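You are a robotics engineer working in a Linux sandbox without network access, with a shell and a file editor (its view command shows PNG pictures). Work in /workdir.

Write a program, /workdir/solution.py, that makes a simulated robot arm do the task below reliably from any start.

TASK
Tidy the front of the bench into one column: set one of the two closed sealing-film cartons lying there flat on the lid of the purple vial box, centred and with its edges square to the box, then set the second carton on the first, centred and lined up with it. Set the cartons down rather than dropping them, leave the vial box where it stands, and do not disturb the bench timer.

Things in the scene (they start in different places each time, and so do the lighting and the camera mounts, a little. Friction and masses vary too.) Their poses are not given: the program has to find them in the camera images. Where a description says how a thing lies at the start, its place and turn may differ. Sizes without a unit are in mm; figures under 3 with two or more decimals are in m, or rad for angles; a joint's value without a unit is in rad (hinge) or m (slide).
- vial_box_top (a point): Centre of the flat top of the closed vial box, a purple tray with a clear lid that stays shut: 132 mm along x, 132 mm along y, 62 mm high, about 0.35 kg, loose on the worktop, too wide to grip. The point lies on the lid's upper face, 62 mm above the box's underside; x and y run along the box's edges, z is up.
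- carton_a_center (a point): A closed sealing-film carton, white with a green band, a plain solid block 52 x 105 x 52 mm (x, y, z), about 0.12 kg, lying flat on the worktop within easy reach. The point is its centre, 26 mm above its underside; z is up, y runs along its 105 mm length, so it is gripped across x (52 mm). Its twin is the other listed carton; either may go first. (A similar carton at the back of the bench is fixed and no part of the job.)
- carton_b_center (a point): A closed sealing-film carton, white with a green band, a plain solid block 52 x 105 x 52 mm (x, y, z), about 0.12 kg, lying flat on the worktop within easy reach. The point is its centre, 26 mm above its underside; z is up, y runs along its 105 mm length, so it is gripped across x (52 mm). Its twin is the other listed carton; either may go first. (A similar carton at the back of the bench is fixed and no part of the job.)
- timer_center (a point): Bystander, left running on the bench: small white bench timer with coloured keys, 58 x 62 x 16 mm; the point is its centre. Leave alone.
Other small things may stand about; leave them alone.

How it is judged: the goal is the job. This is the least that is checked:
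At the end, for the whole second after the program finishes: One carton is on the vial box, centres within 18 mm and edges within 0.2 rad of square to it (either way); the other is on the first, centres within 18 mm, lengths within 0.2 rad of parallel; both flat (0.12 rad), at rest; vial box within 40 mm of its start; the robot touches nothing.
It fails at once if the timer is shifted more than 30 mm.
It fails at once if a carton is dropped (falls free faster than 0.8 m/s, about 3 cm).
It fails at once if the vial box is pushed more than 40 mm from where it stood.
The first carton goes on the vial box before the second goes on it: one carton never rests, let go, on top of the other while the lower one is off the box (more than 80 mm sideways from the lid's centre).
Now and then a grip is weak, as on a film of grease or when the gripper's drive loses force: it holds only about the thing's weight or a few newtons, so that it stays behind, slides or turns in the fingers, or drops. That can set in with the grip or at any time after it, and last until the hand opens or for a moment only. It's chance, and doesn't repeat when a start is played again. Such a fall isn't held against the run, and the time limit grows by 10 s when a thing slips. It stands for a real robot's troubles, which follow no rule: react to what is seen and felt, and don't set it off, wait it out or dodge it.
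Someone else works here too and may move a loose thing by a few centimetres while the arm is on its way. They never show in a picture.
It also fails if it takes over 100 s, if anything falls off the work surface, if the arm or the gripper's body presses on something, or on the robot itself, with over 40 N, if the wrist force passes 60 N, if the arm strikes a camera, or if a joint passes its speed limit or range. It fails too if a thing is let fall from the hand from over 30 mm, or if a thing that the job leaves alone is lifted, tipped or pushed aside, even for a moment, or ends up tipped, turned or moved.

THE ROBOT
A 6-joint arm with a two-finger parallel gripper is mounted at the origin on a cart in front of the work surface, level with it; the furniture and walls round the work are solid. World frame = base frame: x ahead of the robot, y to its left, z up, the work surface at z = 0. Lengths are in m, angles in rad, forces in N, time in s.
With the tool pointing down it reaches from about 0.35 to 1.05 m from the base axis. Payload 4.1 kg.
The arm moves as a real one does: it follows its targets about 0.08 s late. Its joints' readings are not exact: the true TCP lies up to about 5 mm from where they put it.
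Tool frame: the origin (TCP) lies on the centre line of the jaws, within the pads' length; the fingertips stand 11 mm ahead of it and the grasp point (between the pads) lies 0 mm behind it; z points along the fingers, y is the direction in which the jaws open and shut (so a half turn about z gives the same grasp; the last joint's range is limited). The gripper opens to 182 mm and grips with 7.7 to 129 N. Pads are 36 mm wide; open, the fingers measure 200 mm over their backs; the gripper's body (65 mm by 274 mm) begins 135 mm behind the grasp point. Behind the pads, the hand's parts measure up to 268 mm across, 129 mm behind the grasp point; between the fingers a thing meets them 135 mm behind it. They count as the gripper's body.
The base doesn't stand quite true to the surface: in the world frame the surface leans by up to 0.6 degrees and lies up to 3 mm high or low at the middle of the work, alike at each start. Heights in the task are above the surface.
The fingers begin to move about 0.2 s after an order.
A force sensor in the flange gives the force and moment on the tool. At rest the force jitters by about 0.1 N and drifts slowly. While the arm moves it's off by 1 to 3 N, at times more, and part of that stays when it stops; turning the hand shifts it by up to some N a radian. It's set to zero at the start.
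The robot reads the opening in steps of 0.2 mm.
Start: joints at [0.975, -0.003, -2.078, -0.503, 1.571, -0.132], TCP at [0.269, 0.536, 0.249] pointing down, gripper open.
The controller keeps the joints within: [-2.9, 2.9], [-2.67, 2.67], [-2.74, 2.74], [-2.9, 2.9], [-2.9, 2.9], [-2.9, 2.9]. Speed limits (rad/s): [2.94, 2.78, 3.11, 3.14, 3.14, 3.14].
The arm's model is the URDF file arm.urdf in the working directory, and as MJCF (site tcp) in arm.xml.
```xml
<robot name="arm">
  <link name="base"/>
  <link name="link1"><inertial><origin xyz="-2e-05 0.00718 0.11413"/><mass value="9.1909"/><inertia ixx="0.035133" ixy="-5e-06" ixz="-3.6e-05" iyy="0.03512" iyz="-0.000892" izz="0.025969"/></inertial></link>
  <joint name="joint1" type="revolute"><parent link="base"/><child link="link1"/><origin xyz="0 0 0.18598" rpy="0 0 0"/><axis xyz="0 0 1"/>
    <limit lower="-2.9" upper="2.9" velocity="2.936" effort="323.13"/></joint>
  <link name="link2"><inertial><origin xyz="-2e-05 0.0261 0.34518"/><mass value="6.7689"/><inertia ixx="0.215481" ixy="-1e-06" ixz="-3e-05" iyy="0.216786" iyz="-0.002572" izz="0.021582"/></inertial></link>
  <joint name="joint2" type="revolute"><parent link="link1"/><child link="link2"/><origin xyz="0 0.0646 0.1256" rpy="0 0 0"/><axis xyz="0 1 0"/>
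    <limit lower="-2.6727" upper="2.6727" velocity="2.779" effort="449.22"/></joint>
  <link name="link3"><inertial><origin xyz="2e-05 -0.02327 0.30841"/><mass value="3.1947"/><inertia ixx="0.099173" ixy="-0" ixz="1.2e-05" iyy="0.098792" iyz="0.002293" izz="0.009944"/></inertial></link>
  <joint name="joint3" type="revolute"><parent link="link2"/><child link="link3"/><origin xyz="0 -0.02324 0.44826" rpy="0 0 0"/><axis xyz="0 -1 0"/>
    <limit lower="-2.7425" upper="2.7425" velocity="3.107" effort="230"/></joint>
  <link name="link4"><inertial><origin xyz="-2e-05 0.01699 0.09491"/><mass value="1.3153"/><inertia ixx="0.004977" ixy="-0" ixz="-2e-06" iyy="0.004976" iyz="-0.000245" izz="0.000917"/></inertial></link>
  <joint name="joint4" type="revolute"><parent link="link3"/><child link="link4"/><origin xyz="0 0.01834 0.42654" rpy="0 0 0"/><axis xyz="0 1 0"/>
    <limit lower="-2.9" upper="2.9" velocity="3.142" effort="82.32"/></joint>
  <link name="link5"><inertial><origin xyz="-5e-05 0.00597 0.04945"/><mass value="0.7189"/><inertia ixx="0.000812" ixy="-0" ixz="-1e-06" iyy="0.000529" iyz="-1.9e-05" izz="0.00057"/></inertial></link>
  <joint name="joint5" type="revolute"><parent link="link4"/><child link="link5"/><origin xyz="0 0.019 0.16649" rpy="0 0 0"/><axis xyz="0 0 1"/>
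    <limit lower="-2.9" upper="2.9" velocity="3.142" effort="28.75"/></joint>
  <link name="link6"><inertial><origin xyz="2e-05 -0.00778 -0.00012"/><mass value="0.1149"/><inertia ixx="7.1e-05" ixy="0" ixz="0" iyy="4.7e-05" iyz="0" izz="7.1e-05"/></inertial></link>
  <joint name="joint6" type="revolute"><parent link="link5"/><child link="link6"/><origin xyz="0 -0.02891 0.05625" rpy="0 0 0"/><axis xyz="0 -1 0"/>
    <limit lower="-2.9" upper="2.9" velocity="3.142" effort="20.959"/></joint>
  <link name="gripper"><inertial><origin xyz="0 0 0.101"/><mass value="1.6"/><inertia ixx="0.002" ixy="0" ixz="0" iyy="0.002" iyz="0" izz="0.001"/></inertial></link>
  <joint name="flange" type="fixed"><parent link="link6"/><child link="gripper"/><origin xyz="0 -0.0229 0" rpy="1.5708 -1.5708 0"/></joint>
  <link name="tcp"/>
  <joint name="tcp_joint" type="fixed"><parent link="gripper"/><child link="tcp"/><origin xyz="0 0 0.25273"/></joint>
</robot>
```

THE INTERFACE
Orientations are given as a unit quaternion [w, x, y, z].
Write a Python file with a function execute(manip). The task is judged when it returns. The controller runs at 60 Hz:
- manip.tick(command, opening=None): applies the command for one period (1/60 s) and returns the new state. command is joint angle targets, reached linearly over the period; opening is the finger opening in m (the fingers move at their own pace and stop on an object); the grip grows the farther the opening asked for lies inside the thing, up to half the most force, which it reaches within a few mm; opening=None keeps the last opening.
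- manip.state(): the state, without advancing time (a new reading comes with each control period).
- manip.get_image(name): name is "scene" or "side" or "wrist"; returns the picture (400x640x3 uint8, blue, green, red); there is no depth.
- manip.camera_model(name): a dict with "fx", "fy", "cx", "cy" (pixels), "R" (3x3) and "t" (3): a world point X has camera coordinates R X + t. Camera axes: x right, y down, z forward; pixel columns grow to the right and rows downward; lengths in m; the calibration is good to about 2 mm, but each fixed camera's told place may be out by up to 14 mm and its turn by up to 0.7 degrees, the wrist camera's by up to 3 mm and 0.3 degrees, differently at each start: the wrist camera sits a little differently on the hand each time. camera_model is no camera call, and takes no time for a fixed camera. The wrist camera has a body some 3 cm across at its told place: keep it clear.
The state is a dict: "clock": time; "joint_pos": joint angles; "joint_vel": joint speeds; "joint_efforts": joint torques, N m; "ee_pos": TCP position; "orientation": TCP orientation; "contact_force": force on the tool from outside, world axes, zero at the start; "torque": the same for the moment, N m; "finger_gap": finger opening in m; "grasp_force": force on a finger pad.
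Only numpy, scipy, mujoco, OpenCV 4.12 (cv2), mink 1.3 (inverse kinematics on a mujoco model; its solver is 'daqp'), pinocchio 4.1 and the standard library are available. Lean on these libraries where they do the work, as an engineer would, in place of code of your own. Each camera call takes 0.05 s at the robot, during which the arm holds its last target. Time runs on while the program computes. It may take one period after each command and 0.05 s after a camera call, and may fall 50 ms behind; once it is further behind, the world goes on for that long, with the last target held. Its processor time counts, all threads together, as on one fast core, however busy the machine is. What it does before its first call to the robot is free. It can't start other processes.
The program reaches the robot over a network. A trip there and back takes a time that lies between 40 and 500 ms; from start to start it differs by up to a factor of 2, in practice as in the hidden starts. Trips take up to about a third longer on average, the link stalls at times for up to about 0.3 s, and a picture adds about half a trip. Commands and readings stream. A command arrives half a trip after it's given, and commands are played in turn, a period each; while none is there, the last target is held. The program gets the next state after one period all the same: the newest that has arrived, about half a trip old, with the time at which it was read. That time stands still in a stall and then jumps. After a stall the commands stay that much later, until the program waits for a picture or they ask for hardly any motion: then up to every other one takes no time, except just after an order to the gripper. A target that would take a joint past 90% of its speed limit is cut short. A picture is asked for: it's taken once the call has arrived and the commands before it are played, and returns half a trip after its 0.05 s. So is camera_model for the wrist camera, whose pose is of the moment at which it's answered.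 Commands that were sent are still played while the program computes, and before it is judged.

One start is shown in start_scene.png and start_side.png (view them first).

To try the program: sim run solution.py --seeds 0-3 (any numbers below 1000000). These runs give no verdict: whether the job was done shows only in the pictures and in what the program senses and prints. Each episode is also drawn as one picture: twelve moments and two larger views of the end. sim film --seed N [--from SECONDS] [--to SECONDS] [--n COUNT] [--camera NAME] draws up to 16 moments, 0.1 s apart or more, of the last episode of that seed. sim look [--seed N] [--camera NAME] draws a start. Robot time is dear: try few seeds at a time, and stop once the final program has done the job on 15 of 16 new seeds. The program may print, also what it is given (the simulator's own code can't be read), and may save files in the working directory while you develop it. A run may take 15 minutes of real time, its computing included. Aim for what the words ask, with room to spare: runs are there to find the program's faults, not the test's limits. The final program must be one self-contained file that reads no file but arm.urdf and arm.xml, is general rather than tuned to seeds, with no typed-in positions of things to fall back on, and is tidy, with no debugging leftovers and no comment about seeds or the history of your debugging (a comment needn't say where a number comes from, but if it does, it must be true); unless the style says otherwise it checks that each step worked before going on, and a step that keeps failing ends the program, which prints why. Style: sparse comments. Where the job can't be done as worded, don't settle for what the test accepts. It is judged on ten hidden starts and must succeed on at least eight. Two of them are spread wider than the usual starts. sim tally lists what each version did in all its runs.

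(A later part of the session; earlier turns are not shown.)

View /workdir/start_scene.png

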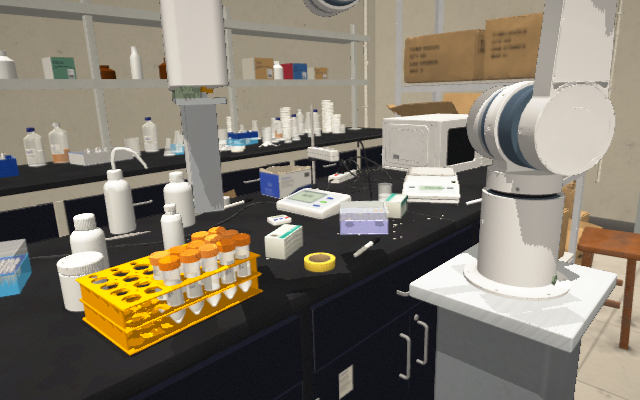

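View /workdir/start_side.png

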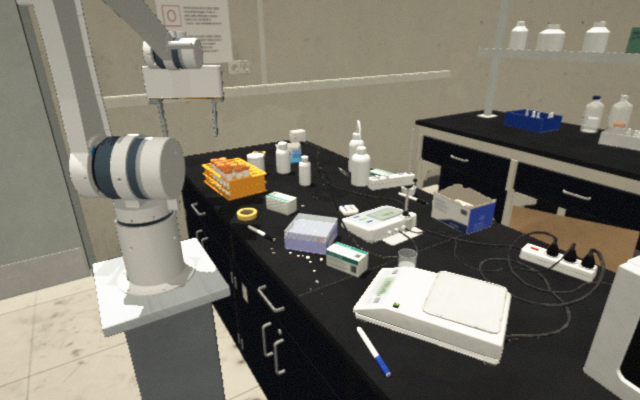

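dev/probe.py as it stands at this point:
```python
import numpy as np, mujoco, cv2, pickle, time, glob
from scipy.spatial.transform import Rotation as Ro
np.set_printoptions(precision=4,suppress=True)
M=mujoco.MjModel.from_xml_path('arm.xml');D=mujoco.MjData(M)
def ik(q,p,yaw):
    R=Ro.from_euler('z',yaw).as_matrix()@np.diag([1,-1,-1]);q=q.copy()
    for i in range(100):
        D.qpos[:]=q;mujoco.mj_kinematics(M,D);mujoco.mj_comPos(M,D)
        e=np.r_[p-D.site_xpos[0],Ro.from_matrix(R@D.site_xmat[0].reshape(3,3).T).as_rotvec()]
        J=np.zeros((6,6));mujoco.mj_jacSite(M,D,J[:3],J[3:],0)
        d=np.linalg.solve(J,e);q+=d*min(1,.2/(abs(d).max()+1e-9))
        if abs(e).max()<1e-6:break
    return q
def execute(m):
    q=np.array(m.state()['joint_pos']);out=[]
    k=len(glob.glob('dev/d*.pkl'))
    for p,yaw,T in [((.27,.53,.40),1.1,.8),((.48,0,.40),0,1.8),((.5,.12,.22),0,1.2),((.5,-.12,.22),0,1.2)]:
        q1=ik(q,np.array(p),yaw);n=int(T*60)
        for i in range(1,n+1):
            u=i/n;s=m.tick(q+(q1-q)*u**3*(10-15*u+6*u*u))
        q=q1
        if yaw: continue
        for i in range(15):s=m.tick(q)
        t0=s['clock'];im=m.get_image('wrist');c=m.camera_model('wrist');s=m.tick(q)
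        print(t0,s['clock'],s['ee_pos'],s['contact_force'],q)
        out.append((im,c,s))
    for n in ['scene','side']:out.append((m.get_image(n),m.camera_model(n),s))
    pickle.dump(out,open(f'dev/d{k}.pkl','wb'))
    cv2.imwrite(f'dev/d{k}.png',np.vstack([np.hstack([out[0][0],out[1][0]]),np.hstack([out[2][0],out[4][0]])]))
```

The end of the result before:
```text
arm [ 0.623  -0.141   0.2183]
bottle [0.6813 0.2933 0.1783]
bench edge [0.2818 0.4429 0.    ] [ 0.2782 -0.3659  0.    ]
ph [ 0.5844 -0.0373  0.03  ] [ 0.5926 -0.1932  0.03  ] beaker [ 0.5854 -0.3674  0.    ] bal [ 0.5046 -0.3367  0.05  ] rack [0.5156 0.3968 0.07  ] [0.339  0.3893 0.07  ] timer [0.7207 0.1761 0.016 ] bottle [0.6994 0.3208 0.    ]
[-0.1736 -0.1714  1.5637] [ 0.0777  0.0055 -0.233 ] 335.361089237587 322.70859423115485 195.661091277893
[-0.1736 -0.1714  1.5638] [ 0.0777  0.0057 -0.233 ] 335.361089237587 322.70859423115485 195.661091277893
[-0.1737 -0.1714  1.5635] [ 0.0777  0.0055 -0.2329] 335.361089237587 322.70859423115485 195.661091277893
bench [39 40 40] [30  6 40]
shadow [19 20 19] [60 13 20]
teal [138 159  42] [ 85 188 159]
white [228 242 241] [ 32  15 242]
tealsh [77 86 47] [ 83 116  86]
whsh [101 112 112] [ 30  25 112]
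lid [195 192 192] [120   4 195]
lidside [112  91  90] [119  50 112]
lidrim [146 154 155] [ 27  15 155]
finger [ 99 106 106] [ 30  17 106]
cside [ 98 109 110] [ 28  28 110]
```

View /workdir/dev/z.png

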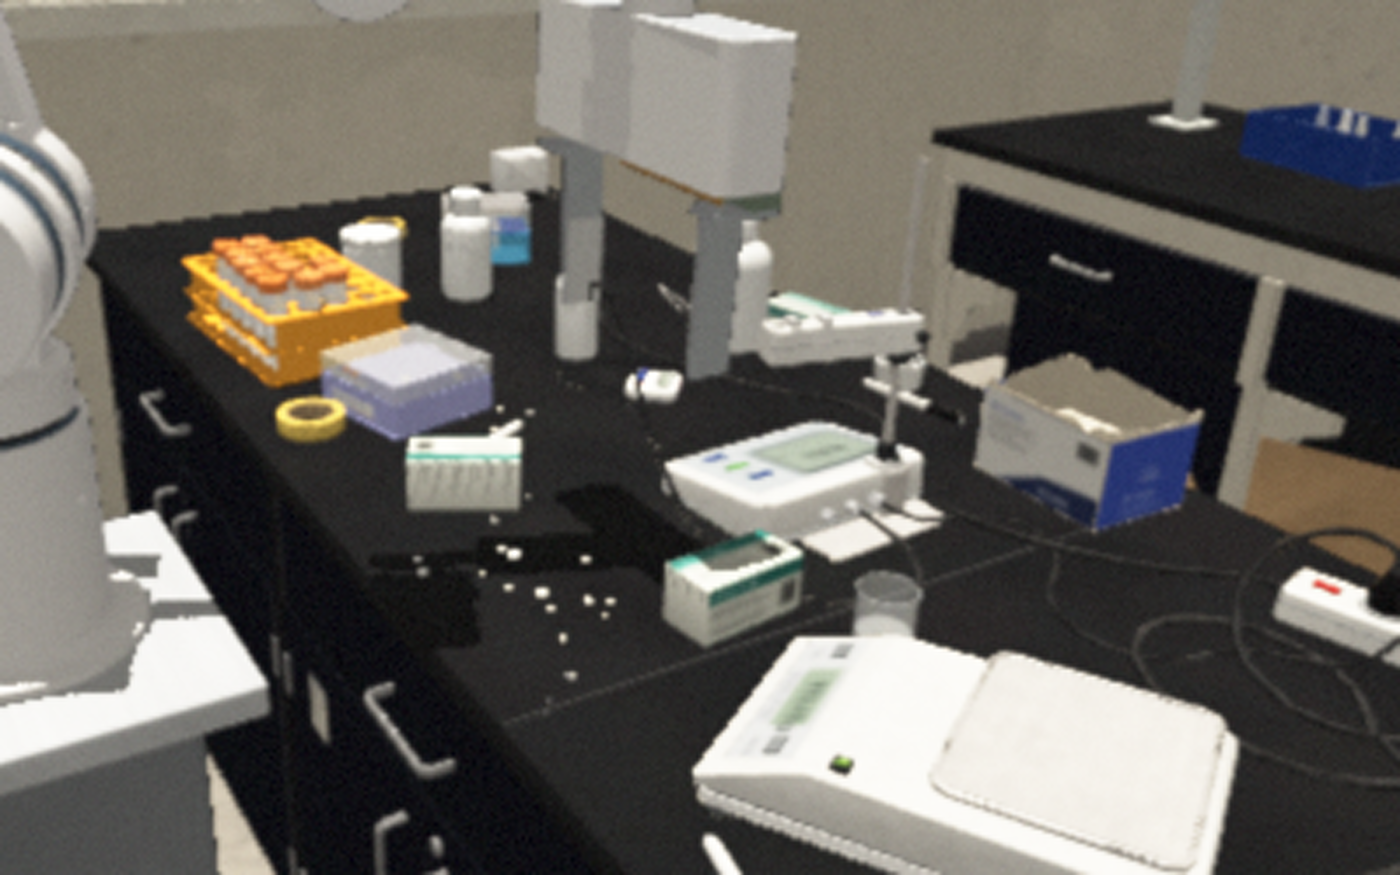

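```bash
cd /workdir; rm dev/d0*; python3 - <<'E'
s=open('dev/probe.py').read()
s=s[:s.index('def execute')]+'''
def execute(m):
    q=np.array(m.state()['joint_pos']);out=[]
    k=int(abs(m.camera_model('side')['t'][0])*1e6)%10000
    for p,yaw,T in [((.33,.5,.42),.8,.8),((.52,.3,.42),0,1.1)]+[((.52,y,.42),0,.7) for y in (.15,0,-.15,-.3)]:
        q1=ik(q,np.array(p),yaw);n=int(T*60)
        for i in range(1,n+1):
            u=i/n;s=m.tick(q+(q1-q)*u**3*(10-15*u+6*u*u))
        q=q1
        if yaw: continue
        for i in range(15):s=m.tick(q)
        im=m.get_image('wrist');s=m.tick(q);c=m.camera_model('wrist')
        out.append((im,c,s))
    print(k)
    pickle.dump(out,open(f'dev/d{k}.pkl','wb'))
'''
open('dev/probe.py','w').write(s)
E
sim run dev/probe.py --seeds 10,12,14,16,17,19 | grep -v drawn; python3 -c "
import cv2,numpy as np,glob,pickle
r=[]
for f in sorted(glob.glob('dev/d*.pkl')):
    d=pickle.load(open(f,'rb'));r.append(np.hstack([d[i][0][:295] for i in (0,2,4)]))
cv2.imwrite('dev/m.png',np.vstack(r))"
```

View /workdir/dev/m.png

```text
seed 10: ran (9.92 s)
  peaks (forces smoothed over 0.04 s; joint_speed as a share of its limit): {'wrist_N': 3.7, 'joint_speed': 0.31}
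  printed:
    8988
seed 12: ran (9.17 s)
  peaks (forces smoothed over 0.04 s; joint_speed as a share of its limit): {'wrist_N': 4.85, 'joint_speed': 0.31}
  printed:
    2186
seed 14: ran (8.97 s)
  peaks (forces smoothed over 0.04 s; joint_speed as a share of its limit): {'wrist_N': 3.7, 'joint_speed': 0.3}
  printed:
    6685
seed 16: ran (9.56 s)
  peaks (forces smoothed over 0.04 s; joint_speed as a share of its limit): {'wrist_N': 3.63, 'joint_speed': 0.31}
  printed:
    8858
seed 17: ran (9.17 s)
  peaks (forces smoothed over 0.04 s; joint_speed as a share of its limit): {'wrist_N': 3.52, 'joint_speed': 0.3}
  printed:
    5543
seed 19: ran (9.66 s)
  peaks (forces smoothed over 0.04 s; joint_speed as a share of its limit): {'wrist_N': 3.61, 'joint_speed': 0.31}
  printed:
    9751
6 run
```

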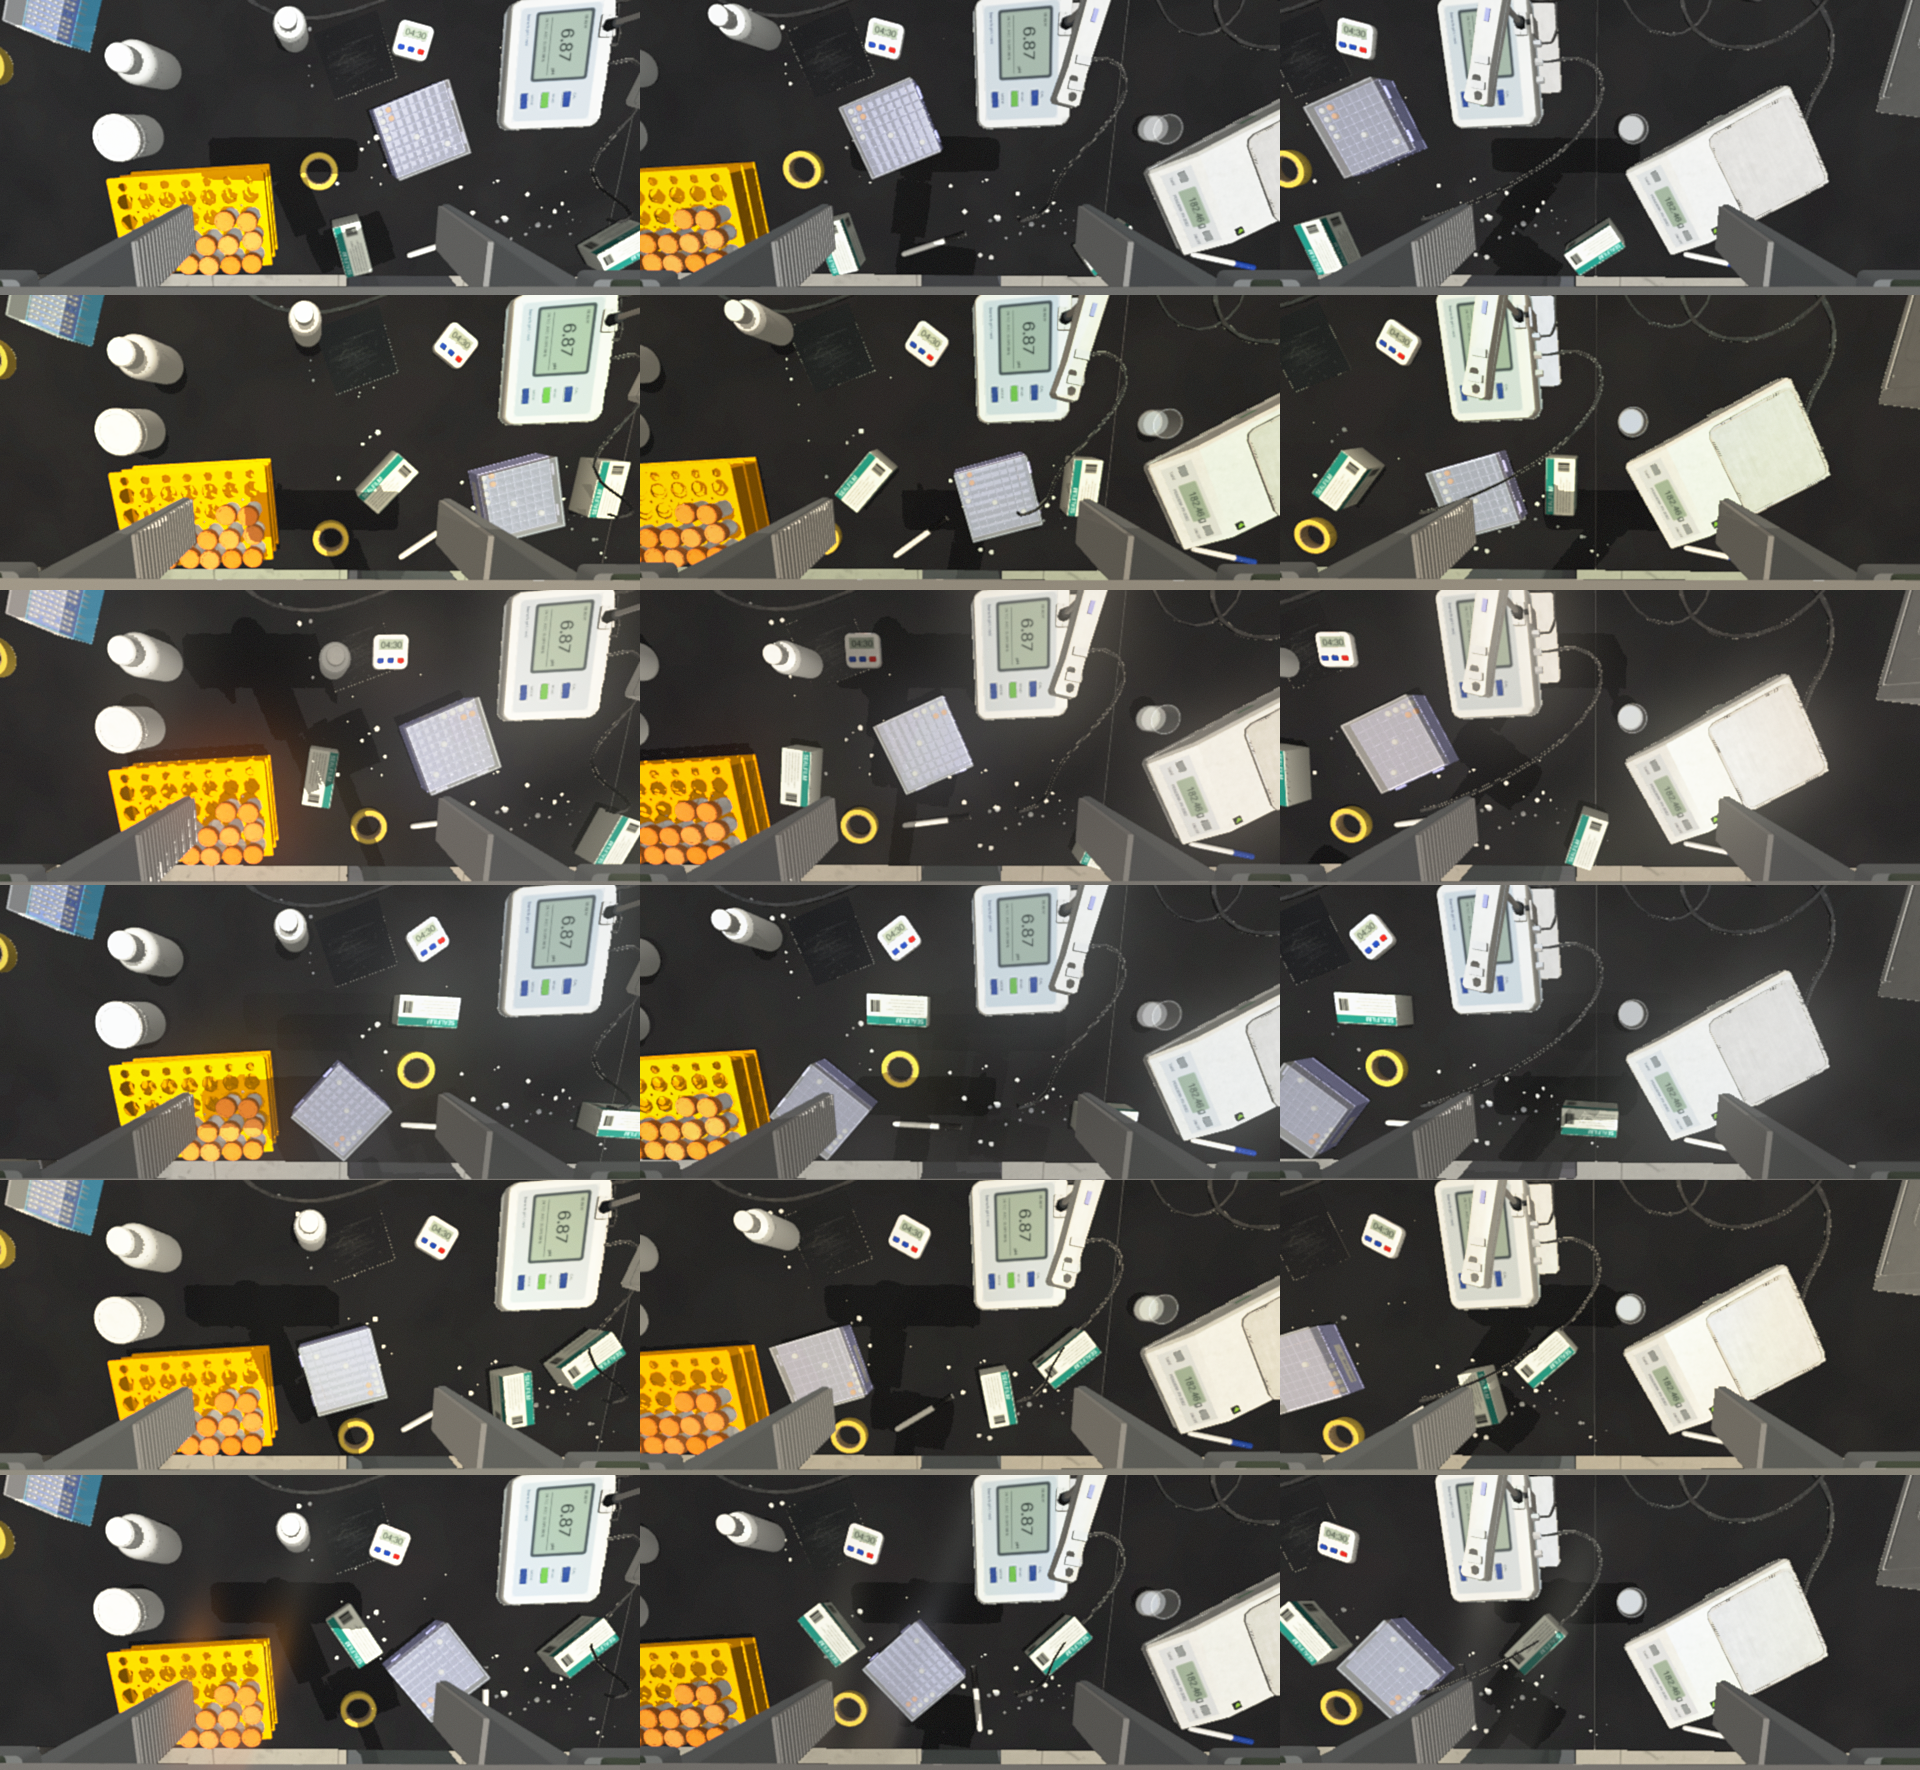

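```bash
cd /workdir; cat > dev/vision.py <<'E'
"""Stack the two sealing-film cartons on the vial box, guided by the wrist camera and the force sensor."""
from collections import namedtuple
from itertools import product

import cv2
import mink
import mujoco
import numpy as np
from scipy.spatial import cKDTree
from scipy.spatial.transform import Rotation

cv2.setNumThreads(1)

CARTON = np.array([0.052, 0.105, 0.052])
BOX = np.array([0.132, 0.132, 0.062])
BAND_WIDTH = 0.013
LEVELS = (0.0, BOX[2], BOX[2] + CARTON[2])

MAX_OPENING = 0.182
FINGERTIP = 0.011
FINGER = np.array([0.036, 0.009, 0.146])
BODY_HALF = np.array([0.0325, 0.137])
BODY_BEHIND = 0.129

CELL = 0.002
CORNERS = np.array(list(product((-0.5, 0.5), repeat=3)))
DOWN = np.diag([1.0, -1.0, -1.0, 1.0])

Fit = namedtuple("Fit", "pose size score")


# ---------------------------------------------------------------- geometry

def frame(pos=(0, 0, 0), yaw=0.0, pitch=0.0):
    T = np.eye(4)
    T[:3, :3] = Rotation.from_euler("ZY", [yaw, pitch]).as_matrix()
    T[:3, 3] = pos
    return T


def apply(T, points):
    return points @ T[:3, :3].T + T[:3, 3]


def yaw_of(T):
    return np.arctan2(-T[0, 1], T[1, 1])


def wrap(angle, period=2 * np.pi):
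    return (angle + period / 2) % period - period / 2


def apart(A, B):
    return np.linalg.norm(A[:2, 3] - B[:2, 3])


# ---------------------------------------------------------------- vision

class View:
    """A wrist picture with its camera pose, colour cues and a mask of what the hand leaves visible."""

    def __init__(self, image, K, camera, tool, gap):
        self.image, self.tool = image, tool
        self.eye = camera[:3, 3]
        self.P = K @ np.linalg.inv(camera)[:3]
        self.valid = np.zeros(image.shape[:2], np.uint8)
        self.valid[2:-2, 2:-2] = 1
        self.hide(tool @ frame((0, 0, -0.145)), (0.058, 0.4, 0.02), 0)
        for side in (-1, 1):
            centre = (0, side * (gap + FINGER[1]) / 2, FINGERTIP - FINGER[2] / 2)
            self.hide(tool @ frame(centre), FINGER, 0.004)

        smooth = cv2.GaussianBlur(image.astype(np.float32), (0, 0), 0.7)
        # The grey hand body fills the bottom rows and serves as the white reference.
        grey = smooth[-60:].mean((0, 1))
        b, g, r = cv2.split(cv2.log(smooth * (grey.mean() / grey) + 30))
        self.light = (b + g + r) / 3
        self.tone = cv2.merge([self.light, 1.5 * (b - r)])
        self.teal = np.clip((np.minimum(g, b + 0.1) - r - 0.1) / 0.15, 0, 1)
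        self.purple = np.clip((b - g - 0.02) / 0.04, 0, 1) * (r > g - 0.06)
        bench = np.median(self.light[self.valid > 0])
        self.bright = np.clip((self.light - bench - 0.2) / 0.25, 0, 1)
        self.purple *= self.bright

    def project(self, points):
        h = points @ self.P[:, :3].T + self.P[:, 3]
        return h[..., :2] / h[..., 2:]

    def outline(self, pose, size):
        pixels = self.project(apply(pose, CORNERS * size))
        return cv2.convexHull(np.round(pixels).astype(np.int32))

    def hide(self, pose, size, margin):
        cv2.fillConvexPoly(self.valid, self.outline(pose, np.add(size, 2 * margin)), 0)

    def sees(self, pixels):
        return sample(self.valid, pixels[None], cv2.INTER_NEAREST)[0] > 0

    def rectify(self, layer, plane, shape):
        """Resample a layer on a plane; cell (row, col) lies at plane @ (col, row, 0) * CELL."""
        H = self.P @ plane[:, [0, 1, 3]] @ np.diag([CELL, CELL, 1])
        return cv2.warpPerspective(layer, H, shape[::-1], flags=cv2.INTER_LINEAR | cv2.WARP_INVERSE_MAP)


def sample(layer, pixels, mode=cv2.INTER_LINEAR):
    return cv2.remap(layer, pixels.astype(np.float32), None, mode)


def edge_points(view, pose, size):
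    """Points, in the block's frame, and directions along the edges that this view can resolve."""
    eye = apply(np.linalg.inv(pose), view.eye)
    points, directions = [], []
    for along in range(3):
        i, j = (along + 1) % 3, (along + 2) % 3
        for si, sj in product((-1, 1), repeat=2):
            facing = np.array([si * eye[i] - size[i] / 2, sj * eye[j] - size[j] / 2]) / np.linalg.norm(eye)
            on_outline = facing.min() <= 0 < facing.max()
            if facing.max() < 0.1 and along == 2 or not (on_outline or facing.min() > 0.1):
                continue
            p = np.zeros((int(size[along] / 0.005), 3))
            p[:, along] = np.linspace(-0.44, 0.44, len(p)) * size[along]
            p[:, i], p[:, j] = si * size[i] / 2, sj * size[j] / 2
            points.append(p)
            directions.append(np.tile(np.eye(3)[along], (len(p), 1)))
    return np.vstack(points), np.vstack(directions)


def match_edges(view, pose, size, reach):
    """Per visible edge point: pixel offset to the picture's edge, its strength, and the pose Jacobian."""
    points, directions = edge_points(view, pose, size)
    pixels = view.project(apply(pose, points))
    tangent = view.project(apply(pose, points + 1e-3 * directions)) - pixels
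    normal = tangent[:, ::-1] * (1, -1) / np.linalg.norm(tangent, axis=1, keepdims=True)
    steps = np.arange(-reach, reach + 0.1, 0.5)
    line = pixels[:, None] + steps[:, None] * normal[:, None]
    half = 0.75 * normal[:, None]
    contrast = np.linalg.norm(sample(view.tone, line + half) - sample(view.tone, line - half), axis=2)
    best = np.argmax(contrast * np.exp(-0.5 * (steps / (0.7 * reach)) ** 2), axis=1)
    near = contrast ** 4 * (np.abs(steps - steps[best][:, None]) <= 1) + 1e-12
    offset = near @ steps / near.sum(1)
    strength = np.clip((contrast[np.arange(len(best)), best] - 0.03) / 0.09, 0, 1)
    moves = [np.eye(3)[k] for k in range(3)] + [np.cross(np.eye(3)[k], points) for k in range(3)]
    J = np.stack([((view.project(apply(pose, points + 1e-4 * m)) - pixels) * normal).sum(1) / 1e-4
                  for m in moves], axis=1)
    seen = view.sees(pixels)
    return offset[seen], strength[seen], J[seen], len(points)


def refine(views, pose, size, spread=(0.03, 0.03, 0.002, 1e-4, 1e-4, 0.3), reaches=(5, 4, 3, 2, 2)):
    """Fit a block's edges to the views. The score is the share of visible edge that the pictures confirm."""
    prior = np.diag(1 / np.square(spread))
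    moved = np.zeros(6)
    for reach in reaches:
        offsets, strengths, jacobians, counts = zip(*(match_edges(v, pose, size, reach) for v in views))
        offset, strength, J = np.concatenate(offsets), np.concatenate(strengths), np.vstack(jacobians)
        if len(offset) < 0.35 * min(counts):
            return Fit(pose, size, 0.0)
        step = np.zeros(6)
        for _ in range(3):
            weight = 0.2 * strength / (1 + ((offset - J @ step) / (0.4 * reach)) ** 2)
            step = np.linalg.solve((J.T * weight) @ J + prior, J.T @ (weight * offset) - prior @ moved)
        moved += step
        delta = frame(step[:3])
        delta[:3, :3] = Rotation.from_rotvec(step[3:]).as_matrix()
        pose = pose @ delta
    return Fit(pose, size, float(np.mean(strength * np.exp(-0.5 * (offset - J @ step) ** 2))))


def top_cover(views, fit, cue):
    """Mean of a colour cue over the visible part of a block's top face."""
    u = np.linspace(-0.46, 0.46, 16)
    points = apply(fit.pose, np.array(list(product(u, u, [0.5]))) * fit.size)
    values = []
    for view in views:
        pixels = view.project(points)
        values.append(sample(getattr(view, cue), pixels[None])[0][view.sees(pixels)])
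    values = np.concatenate(values)
    return values.mean() if len(values) else 0.0


def guesses(view, size, base, centre, radius, count):
    """Poses near a centre at which the block's top face best matches a rectangle of edges."""
    w, l = np.round(size[:2] / CELL).astype(int)
    n = int(radius / CELL)
    half = n + max(w, l) // 2 + 3
    shape = (2 * half + 1,) * 2
    layers = cv2.merge([view.tone, view.bright, view.valid.astype(np.float32)])

    def window(a, dx=0, dy=0):
        return a[half + dy - n:half + dy + n + 1, half + dx - n:half + dx + n + 1]

    found = []
    for yaw in np.arange(0, np.pi / 2 if w == l else np.pi, np.pi / 36):
        plane = frame((*centre, base + size[2]), yaw) @ frame((-half * CELL, -half * CELL, 0))
        light, hue, bright, valid = cv2.split(view.rectify(layers, plane, shape))
        valid = cv2.erode((valid > 0.99).astype(np.float32), None)
        gx, gy = (cv2.magnitude(cv2.Sobel(light, -1, *d), cv2.Sobel(hue, -1, *d)) / 4 for d in ((1, 0), (0, 1)))
        ex, ey = (np.where(valid > 0, np.clip((a - 0.5 * b) / 0.35, 0, 1), np.float32(0.3))
                  for a, b in ((gx, gy), (gy, gx)))
        ex, ey = cv2.blur(ex, (1, l)), cv2.blur(ey, (w, 1))
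        sides = np.stack([window(ex, dx=-w // 2), window(ex, dx=w // 2),
                          window(ey, dy=-l // 2), window(ey, dy=l // 2)])
        filled = window(cv2.blur(np.maximum(bright, 0.7 * (1 - valid)), (w, l)))
        score = (sides.mean(0) + 0.5 * sides.min(0)) * filled ** 2
        row, col = np.unravel_index(score.argmax(), score.shape)
        found.append((score[row, col], plane @ frame(((col + half - n) * CELL, (row + half - n) * CELL, -size[2] / 2))))
    kept = []
    for _, pose in sorted(found, key=lambda f: -f[0]):
        if all(apart(pose, k) > 0.008 or abs(wrap(yaw_of(pose) - yaw_of(k), np.pi)) > 0.2 for k in kept):
            kept.append(pose)
    return kept[:count]


def clearest(views, point):
    """The views that show the surroundings of a point, best first."""
    ring = point + 0.06 * np.vstack([CORNERS * (2, 2, 0), np.eye(3), -np.eye(3)])
    share = [v.sees(v.project(ring)).mean() - np.linalg.norm((v.eye - point)[:2]) for v in views]
    return [views[i] for i in np.argsort(share)[::-1]]


def find(views, size, base, centre, radius):
    """The best-fitting block of this size that stands at height base within radius of centre."""
    views = clearest(views, np.array([*centre, base + size[2]]))[:3]
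    fits = [refine(views, pose, size) for pose in guesses(views[0], size, base, centre, radius, 3)]
    return max((f._replace(score=f.score * top_cover(views, f, "bright")) for f in fits), key=lambda f: f.score)


WORK_PLANE = frame((0.82, 0.6, 0), -np.pi / 2) @ DOWN
WORK_SHAPE = (290, 600)


def blobs(views, cue, height, window, least):
    """Places in the work area, strongest first, where the views agree on a colour cue at this height."""
    plane = frame((0, 0, height)) @ WORK_PLANE
    seen = sum(v.rectify(v.valid.astype(np.float32), plane, WORK_SHAPE) for v in views)
    total = sum(v.rectify((getattr(v, cue) * v.valid).astype(np.float32), plane, WORK_SHAPE) for v in views)
    density = cv2.GaussianBlur(total / np.maximum(seen, 1), (0, 0), window / CELL / 4)
    places = []
    while len(places) < 6:
        _, peak, _, cell = cv2.minMaxLoc(density)
        if peak < least:
            break
        places.append(apply(plane, np.array([*cell, 0]) * CELL)[:2])
        cv2.circle(density, cell, int(window / CELL), 0, -1)
    return places


def stereo_cloud(views):
    """Points that stand proud of the bench, from neighbouring views of a sideways sweep."""
    matcher = cv2.StereoSGBM_create(-8, 80, 5, P1=200, P2=1200, uniquenessRatio=10, disp12MaxDiff=1,
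                                    speckleWindowSize=40, speckleRange=2)
    greys = [v.rectify(cv2.cvtColor(v.image, cv2.COLOR_BGR2GRAY), WORK_PLANE, WORK_SHAPE) for v in views]
    cloud = []
    for k in range(len(views) - 1):
        left, right = views[k], views[k + 1]
        shift = matcher.compute(greys[k], greys[k + 1])[::2, ::2] / 16 * CELL
        rows, cols = np.nonzero(shift > 0.003)
        shift = shift[rows, cols, None]
        ground = apply(WORK_PLANE, 2 * CELL * np.c_[cols, rows, 0 * rows])
        points = ground + (left.eye - ground) * shift / (shift + np.linalg.norm(left.eye - right.eye))
        keep = left.sees(left.project(points)) & right.sees(right.project(points))
        for view in views:
            pixels = view.project(points)
            keep &= ~view.sees(pixels) | (sample(view.bright, pixels[None])[0] > 0.5)
        cloud.append(points[keep])
    cloud = np.vstack(cloud)
    return cloud[cKDTree(cloud).query_ball_point(cloud, 0.008, return_length=True) >= 6]
E
cat > dev/t1.py <<'E'
import sys,glob,pickle,time;sys.path.insert(0,'dev')
from vision import *
np.set_printoptions(precision=4,suppress=True)
def mk(im,c,s):
    K=np.array([[c['fx'],0,c['cx']],[0,c['fy'],c['cy']],[0,0,1]]);T=np.eye(4);T[:3,:3]=c['R'];T[:3,3]=c['t']
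    tool=frame(s['ee_pos']);tool[:3,:3]=Rotation.from_quat(np.roll(s['orientation'],-1)).as_matrix()
    return View(im,K,np.linalg.inv(T),tool,s['finger_gap'])
def draw(v,fits,sc=1):
    im=v.image.copy();im[v.valid==0]//=2
    im=cv2.resize(im,None,fx=sc,fy=sc,interpolation=cv2.INTER_CUBIC)
    for f in fits:
        for p in v.project(apply(f.pose,edge_points(v,f.pose,f.size)[0])):cv2.circle(im,tuple(np.round((p+.5)*sc-.5).astype(int).tolist()),0 if sc<2 else 1,(0,0,255),-1)
    return im[:295*sc]
if __name__=='__main__':
  rows=[];hm=[]
  for f in sorted(glob.glob('dev/d*.pkl')):
    t=time.process_time();V=[mk(*x) for x in pickle.load(open(f,'rb'))];t1=time.process_time()
    fits=[];print(f)
    for cue,size,win,least,rad in(('purple',BOX,.1,.15,.04),('teal',CARTON,.06,.05,.05)):
        for p in blobs(V,cue,size[2],win,least):
            F=find(V,size,0,p,rad);fits.append(F)
            print('  ',cue,p,F.pose[:3,3],round(yaw_of(F.pose),3),round(F.score,2),'cue',round(top_cover(V,F,cue),2))
    t2=time.process_time();C=stereo_cloud(V);t3=time.process_time();print('  t',t1-t,t2-t1,t3-t2,len(C))
    rows.append(np.hstack([draw(V[i],fits) for i in (0,2,4)]))
    H=np.zeros(WORK_SHAPE);c=(apply(np.linalg.inv(WORK_PLANE),C)[:,:2]/CELL).astype(int)
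    for (u,v),z in sorted(zip(c.tolist(),C[:,2]),key=lambda a:a[1]):H[v-1:v+1,u-1:u+1]=z
    hm.append(cv2.applyColorMap(np.clip(H/.25*255,0,255).astype(np.uint8),cv2.COLORMAP_TURBO))
  cv2.imwrite('dev/m.png',np.vstack(rows));cv2.imwrite('dev/z.png',np.vstack([np.hstack(hm[i:i+2]) for i in (0,2,4)]))
E
OMP_NUM_THREADS=1 python3 dev/t1.py
```

View /workdir/dev/m.png

View /workdir/dev/z.png

```text
dev/d2186.pkl
   purple [0.586 0.108] [0.581  0.1202 0.0351] 0.382 0.77 cue 0.9
   purple [ 0.632 -0.114] [ 0.6547 -0.1221  0.0307] 0.067 0.43 cue 0.22
   purple [0.498 0.156] [0.5547 0.1467 0.0304] 0.611 0.14 cue 0.63
   purple [ 0.734 -0.052] [ 0.7369 -0.0867  0.029 ] 0.063 0.37 cue 0.14
   purple [0.606 0.206] [0.5657 0.1599 0.0327] 0.351 0.25 cue 0.6
   purple [0.556 0.012] [0.6038 0.0377 0.0307] 0.087 0.1 cue 0.43
   teal [ 0.342 -0.304] [ 0.3583 -0.2896  0.0271] 0.583 0.86 cue 0.24
   teal [0.362 0.256] [0.3593 0.235  0.0254] 1.828 0.86 cue 0.26
   teal [ 0.326 -0.55 ] [ 0.2783 -0.5006  0.0261] 0.123 0.21 cue 0.0
   teal [0.304 0.24 ] [0.3593 0.235  0.0254] 1.828 0.86 cue 0.26
   teal [ 0.312 -0.252] [ 0.3588 -0.2899  0.0271] 0.578 0.87 cue 0.23
   teal [ 0.374 -0.252] [ 0.3588 -0.2899  0.0271] 0.58 0.88 cue 0.23
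  t 0.05061921899999999 0.6066999739999999 0.227374148 21710
dev/d5543.pkl
   purple [ 0.486 -0.016] [ 0.4501 -0.0719  0.0325] 0.249 0.7 cue 0.25
   purple [ 0.424 -0.112] [ 0.451  -0.0736  0.0331] 0.274 0.73 cue 0.25
   purple [ 0.524 -0.11 ] [ 0.4758 -0.0667  0.0322] 0.264 0.29 cue 0.26
   purple [0.712 0.056] [0.7442 0.0066 0.0306] 1.21 0.13 cue 0.09
   teal [0.492 0.188] [0.4774 0.174  0.0276] 0.845 0.78 cue 0.26
   teal [ 0.482 -0.214] [ 0.4699 -0.2314  0.0279] 1.495 0.81 cue 0.25
   teal [ 0.738 -0.096] [ 0.7262 -0.0994  0.0262] 1.675 0.59 cue 0.34
   teal [ 0.688 -0.13 ] [ 0.7261 -0.0993  0.0263] 1.671 0.59 cue 0.34
   teal [ 0.326 -0.554] [ 0.3799 -0.5319  0.0259] 1.101 0.13 cue 0.0
   teal [ 0.422 -0.212] [ 0.4703 -0.2308  0.0295] 1.522 0.76 cue 0.26
  t 0.048152779000000034 0.5750913210000002 0.21208490199999996 21418
dev/d6685.pkl
   purple [0.534 0.054] [0.5368 0.0596 0.0308] 0.425 0.57 cue 0.89
   purple [0.578 0.144] [0.5642 0.0772 0.0309] 0.514 0.18 cue 0.68
   purple [ 0.616 -0.004] [0.5574 0.0115 0.0321] 0.41 0.16 cue 0.61
   purple [ 0.514 -0.044] [0.5523 0.0083 0.0315] 0.218 0.12 cue 0.61
   purple [0.444 0.098] [0.4675 0.0511 0.0312] 1.582 0.11 cue 0.48
   teal [ 0.36 -0.26] [ 0.3523 -0.278   0.0271] 1.259 0.81 cue 0.25
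   teal [0.46  0.282] [0.4782 0.2991 0.0245] 1.383 0.67 cue 0.27
   teal [0.52  0.274] [0.4786 0.2982 0.0272] 1.424 0.79 cue 0.26
   teal [ 0.304 -0.238] [ 0.3525 -0.2777  0.0274] 1.251 0.8 cue 0.25
   teal [ 0.324 -0.552] [ 0.3762 -0.5397  0.0259] 1.229 0.13 cue 0.01
   teal [ 0.416 -0.282] [ 0.3524 -0.2778  0.0269] 1.251 0.79 cue 0.26
  t 0.03939671500000008 0.5699209889999999 0.215759303 19238
dev/d8858.pkl
   purple [0.416 0.252] [0.4037 0.2583 0.033 ] 0.845 0.8 cue 0.91
   purple [ 0.458 -0.498] [ 0.4341 -0.4792  0.0305] 0.372 0.19 cue 0.38
   purple [ 0.494 -0.404] [ 0.4803 -0.4387  0.032 ] 0.442 0.29 cue 0.41
   purple [ 0.542 -0.598] [ 0.5662 -0.5988  0.0319] 0.53 0.27 cue 0.32
   purple [ 0.376 -0.44 ] [ 0.4292 -0.4666  0.0319] 0.425 0.2 cue 0.39
   purple [0.436 0.154] [0.4524 0.2102 0.0314] 0.728 0.15 cue 0.62
   teal [ 0.36  -0.298] [ 0.3824 -0.2831  0.027 ] -0.057 0.72 cue 0.23
   teal [0.572 0.11 ] [0.5895 0.1077 0.0275] -0.049 0.84 cue 0.29
   teal [ 0.364 -0.238] [ 0.382  -0.283   0.0262] 3.09 0.72 cue 0.24
   teal [ 0.322 -0.554] [ 0.3742 -0.5393  0.0259] 1.162 0.14 cue 0.01
   teal [0.57 0.05] [0.5918 0.1067 0.0254] -0.007 0.6 cue 0.26
   teal [0.574 0.17 ] [0.5895 0.1077 0.0275] 3.092 0.84 cue 0.29
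  t 0.03773428499999998 0.656118733 0.18673339099999975 16733
dev/d8988.pkl
   purple [0.476 0.248] [0.472  0.2543 0.032 ] 0.281 0.78 cue 0.89
   purple [ 0.626 -0.134] [ 0.6517 -0.122   0.0318] 0.068 0.42 cue 0.31
   purple [ 0.516 -0.468] [ 0.4907 -0.4548  0.0314] 0.511 0.42 cue 0.23
   purple [0.546 0.176] [0.4898 0.1971 0.0318] 0.345 0.15 cue 0.66
   purple [ 0.666 -0.042] [ 0.6497 -0.089   0.0299] 0.062 0.3 cue 0.31
   purple [0.446 0.152] [0.4889 0.1924 0.0322] 0.266 0.16 cue 0.64
   teal [ 0.484 -0.222] [ 0.4936 -0.2024  0.0264] 0.695 0.79 cue 0.26
   teal [ 0.41  -0.096] [ 0.4188 -0.0768  0.0262] 1.786 0.71 cue 0.33
   teal [ 0.328 -0.546] [ 0.286  -0.5785  0.026 ] -0.006 0.4 cue 0.0
   teal [ 0.444 -0.176] [ 0.4937 -0.2025  0.0263] 0.695 0.79 cue 0.26
   teal [ 0.468 -0.08 ] [ 0.417  -0.0756  0.0233] 1.779 0.74 cue 0.32
   teal [ 0.634 -0.126] [ 0.6129 -0.1435  0.026 ] -3.063 0.39 cue 0.02
  t 0.03888027400000027 0.6369557969999997 0.19633747499999998 17958
dev/d9751.pkl
   purple [0.47 0.08] [0.4608 0.0816 0.0311] 0.715 0.76 cue 0.94
   purple [ 0.468 -0.02 ] [0.4905 0.0344 0.0314] 0.412 0.12 cue 0.65
   purple [0.37  0.086] [0.4275 0.0616 0.0308] 0.547 0.19 cue 0.72
   purple [0.472 0.18 ] [0.4414 0.1306 0.031 ] 0.379 0.17 cue 0.55
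   purple [0.568 0.06 ] [0.5004 0.0451 0.0311] 0.893 0.15 cue 0.67
   purple [ 0.586 -0.344] [ 0.5435 -0.3616  0.0306] -0.016 0.14 cue 0.05
   teal [0.528 0.256] [0.5275 0.2342 0.0252] 2.169 0.78 cue 0.28
   teal [ 0.504 -0.21 ] [ 0.51   -0.186   0.0291] 0.743 0.71 cue 0.26
   teal [ 0.462 -0.166] [ 0.5096 -0.185   0.0272] 0.737 0.78 cue 0.25
   teal [ 0.326 -0.548] [ 0.3788 -0.5307  0.0258] 1.107 0.12 cue 0.01
   teal [0.478 0.222] [0.5275 0.2342 0.0253] 2.17 0.78 cue 0.28
   teal [ 0.636 -0.128] [ 0.6421 -0.1617  0.0254] 1.659 0.39 cue 0.01
  t 0.03864015499999951 0.6183458270000006 0.19832652699999986 18233
```

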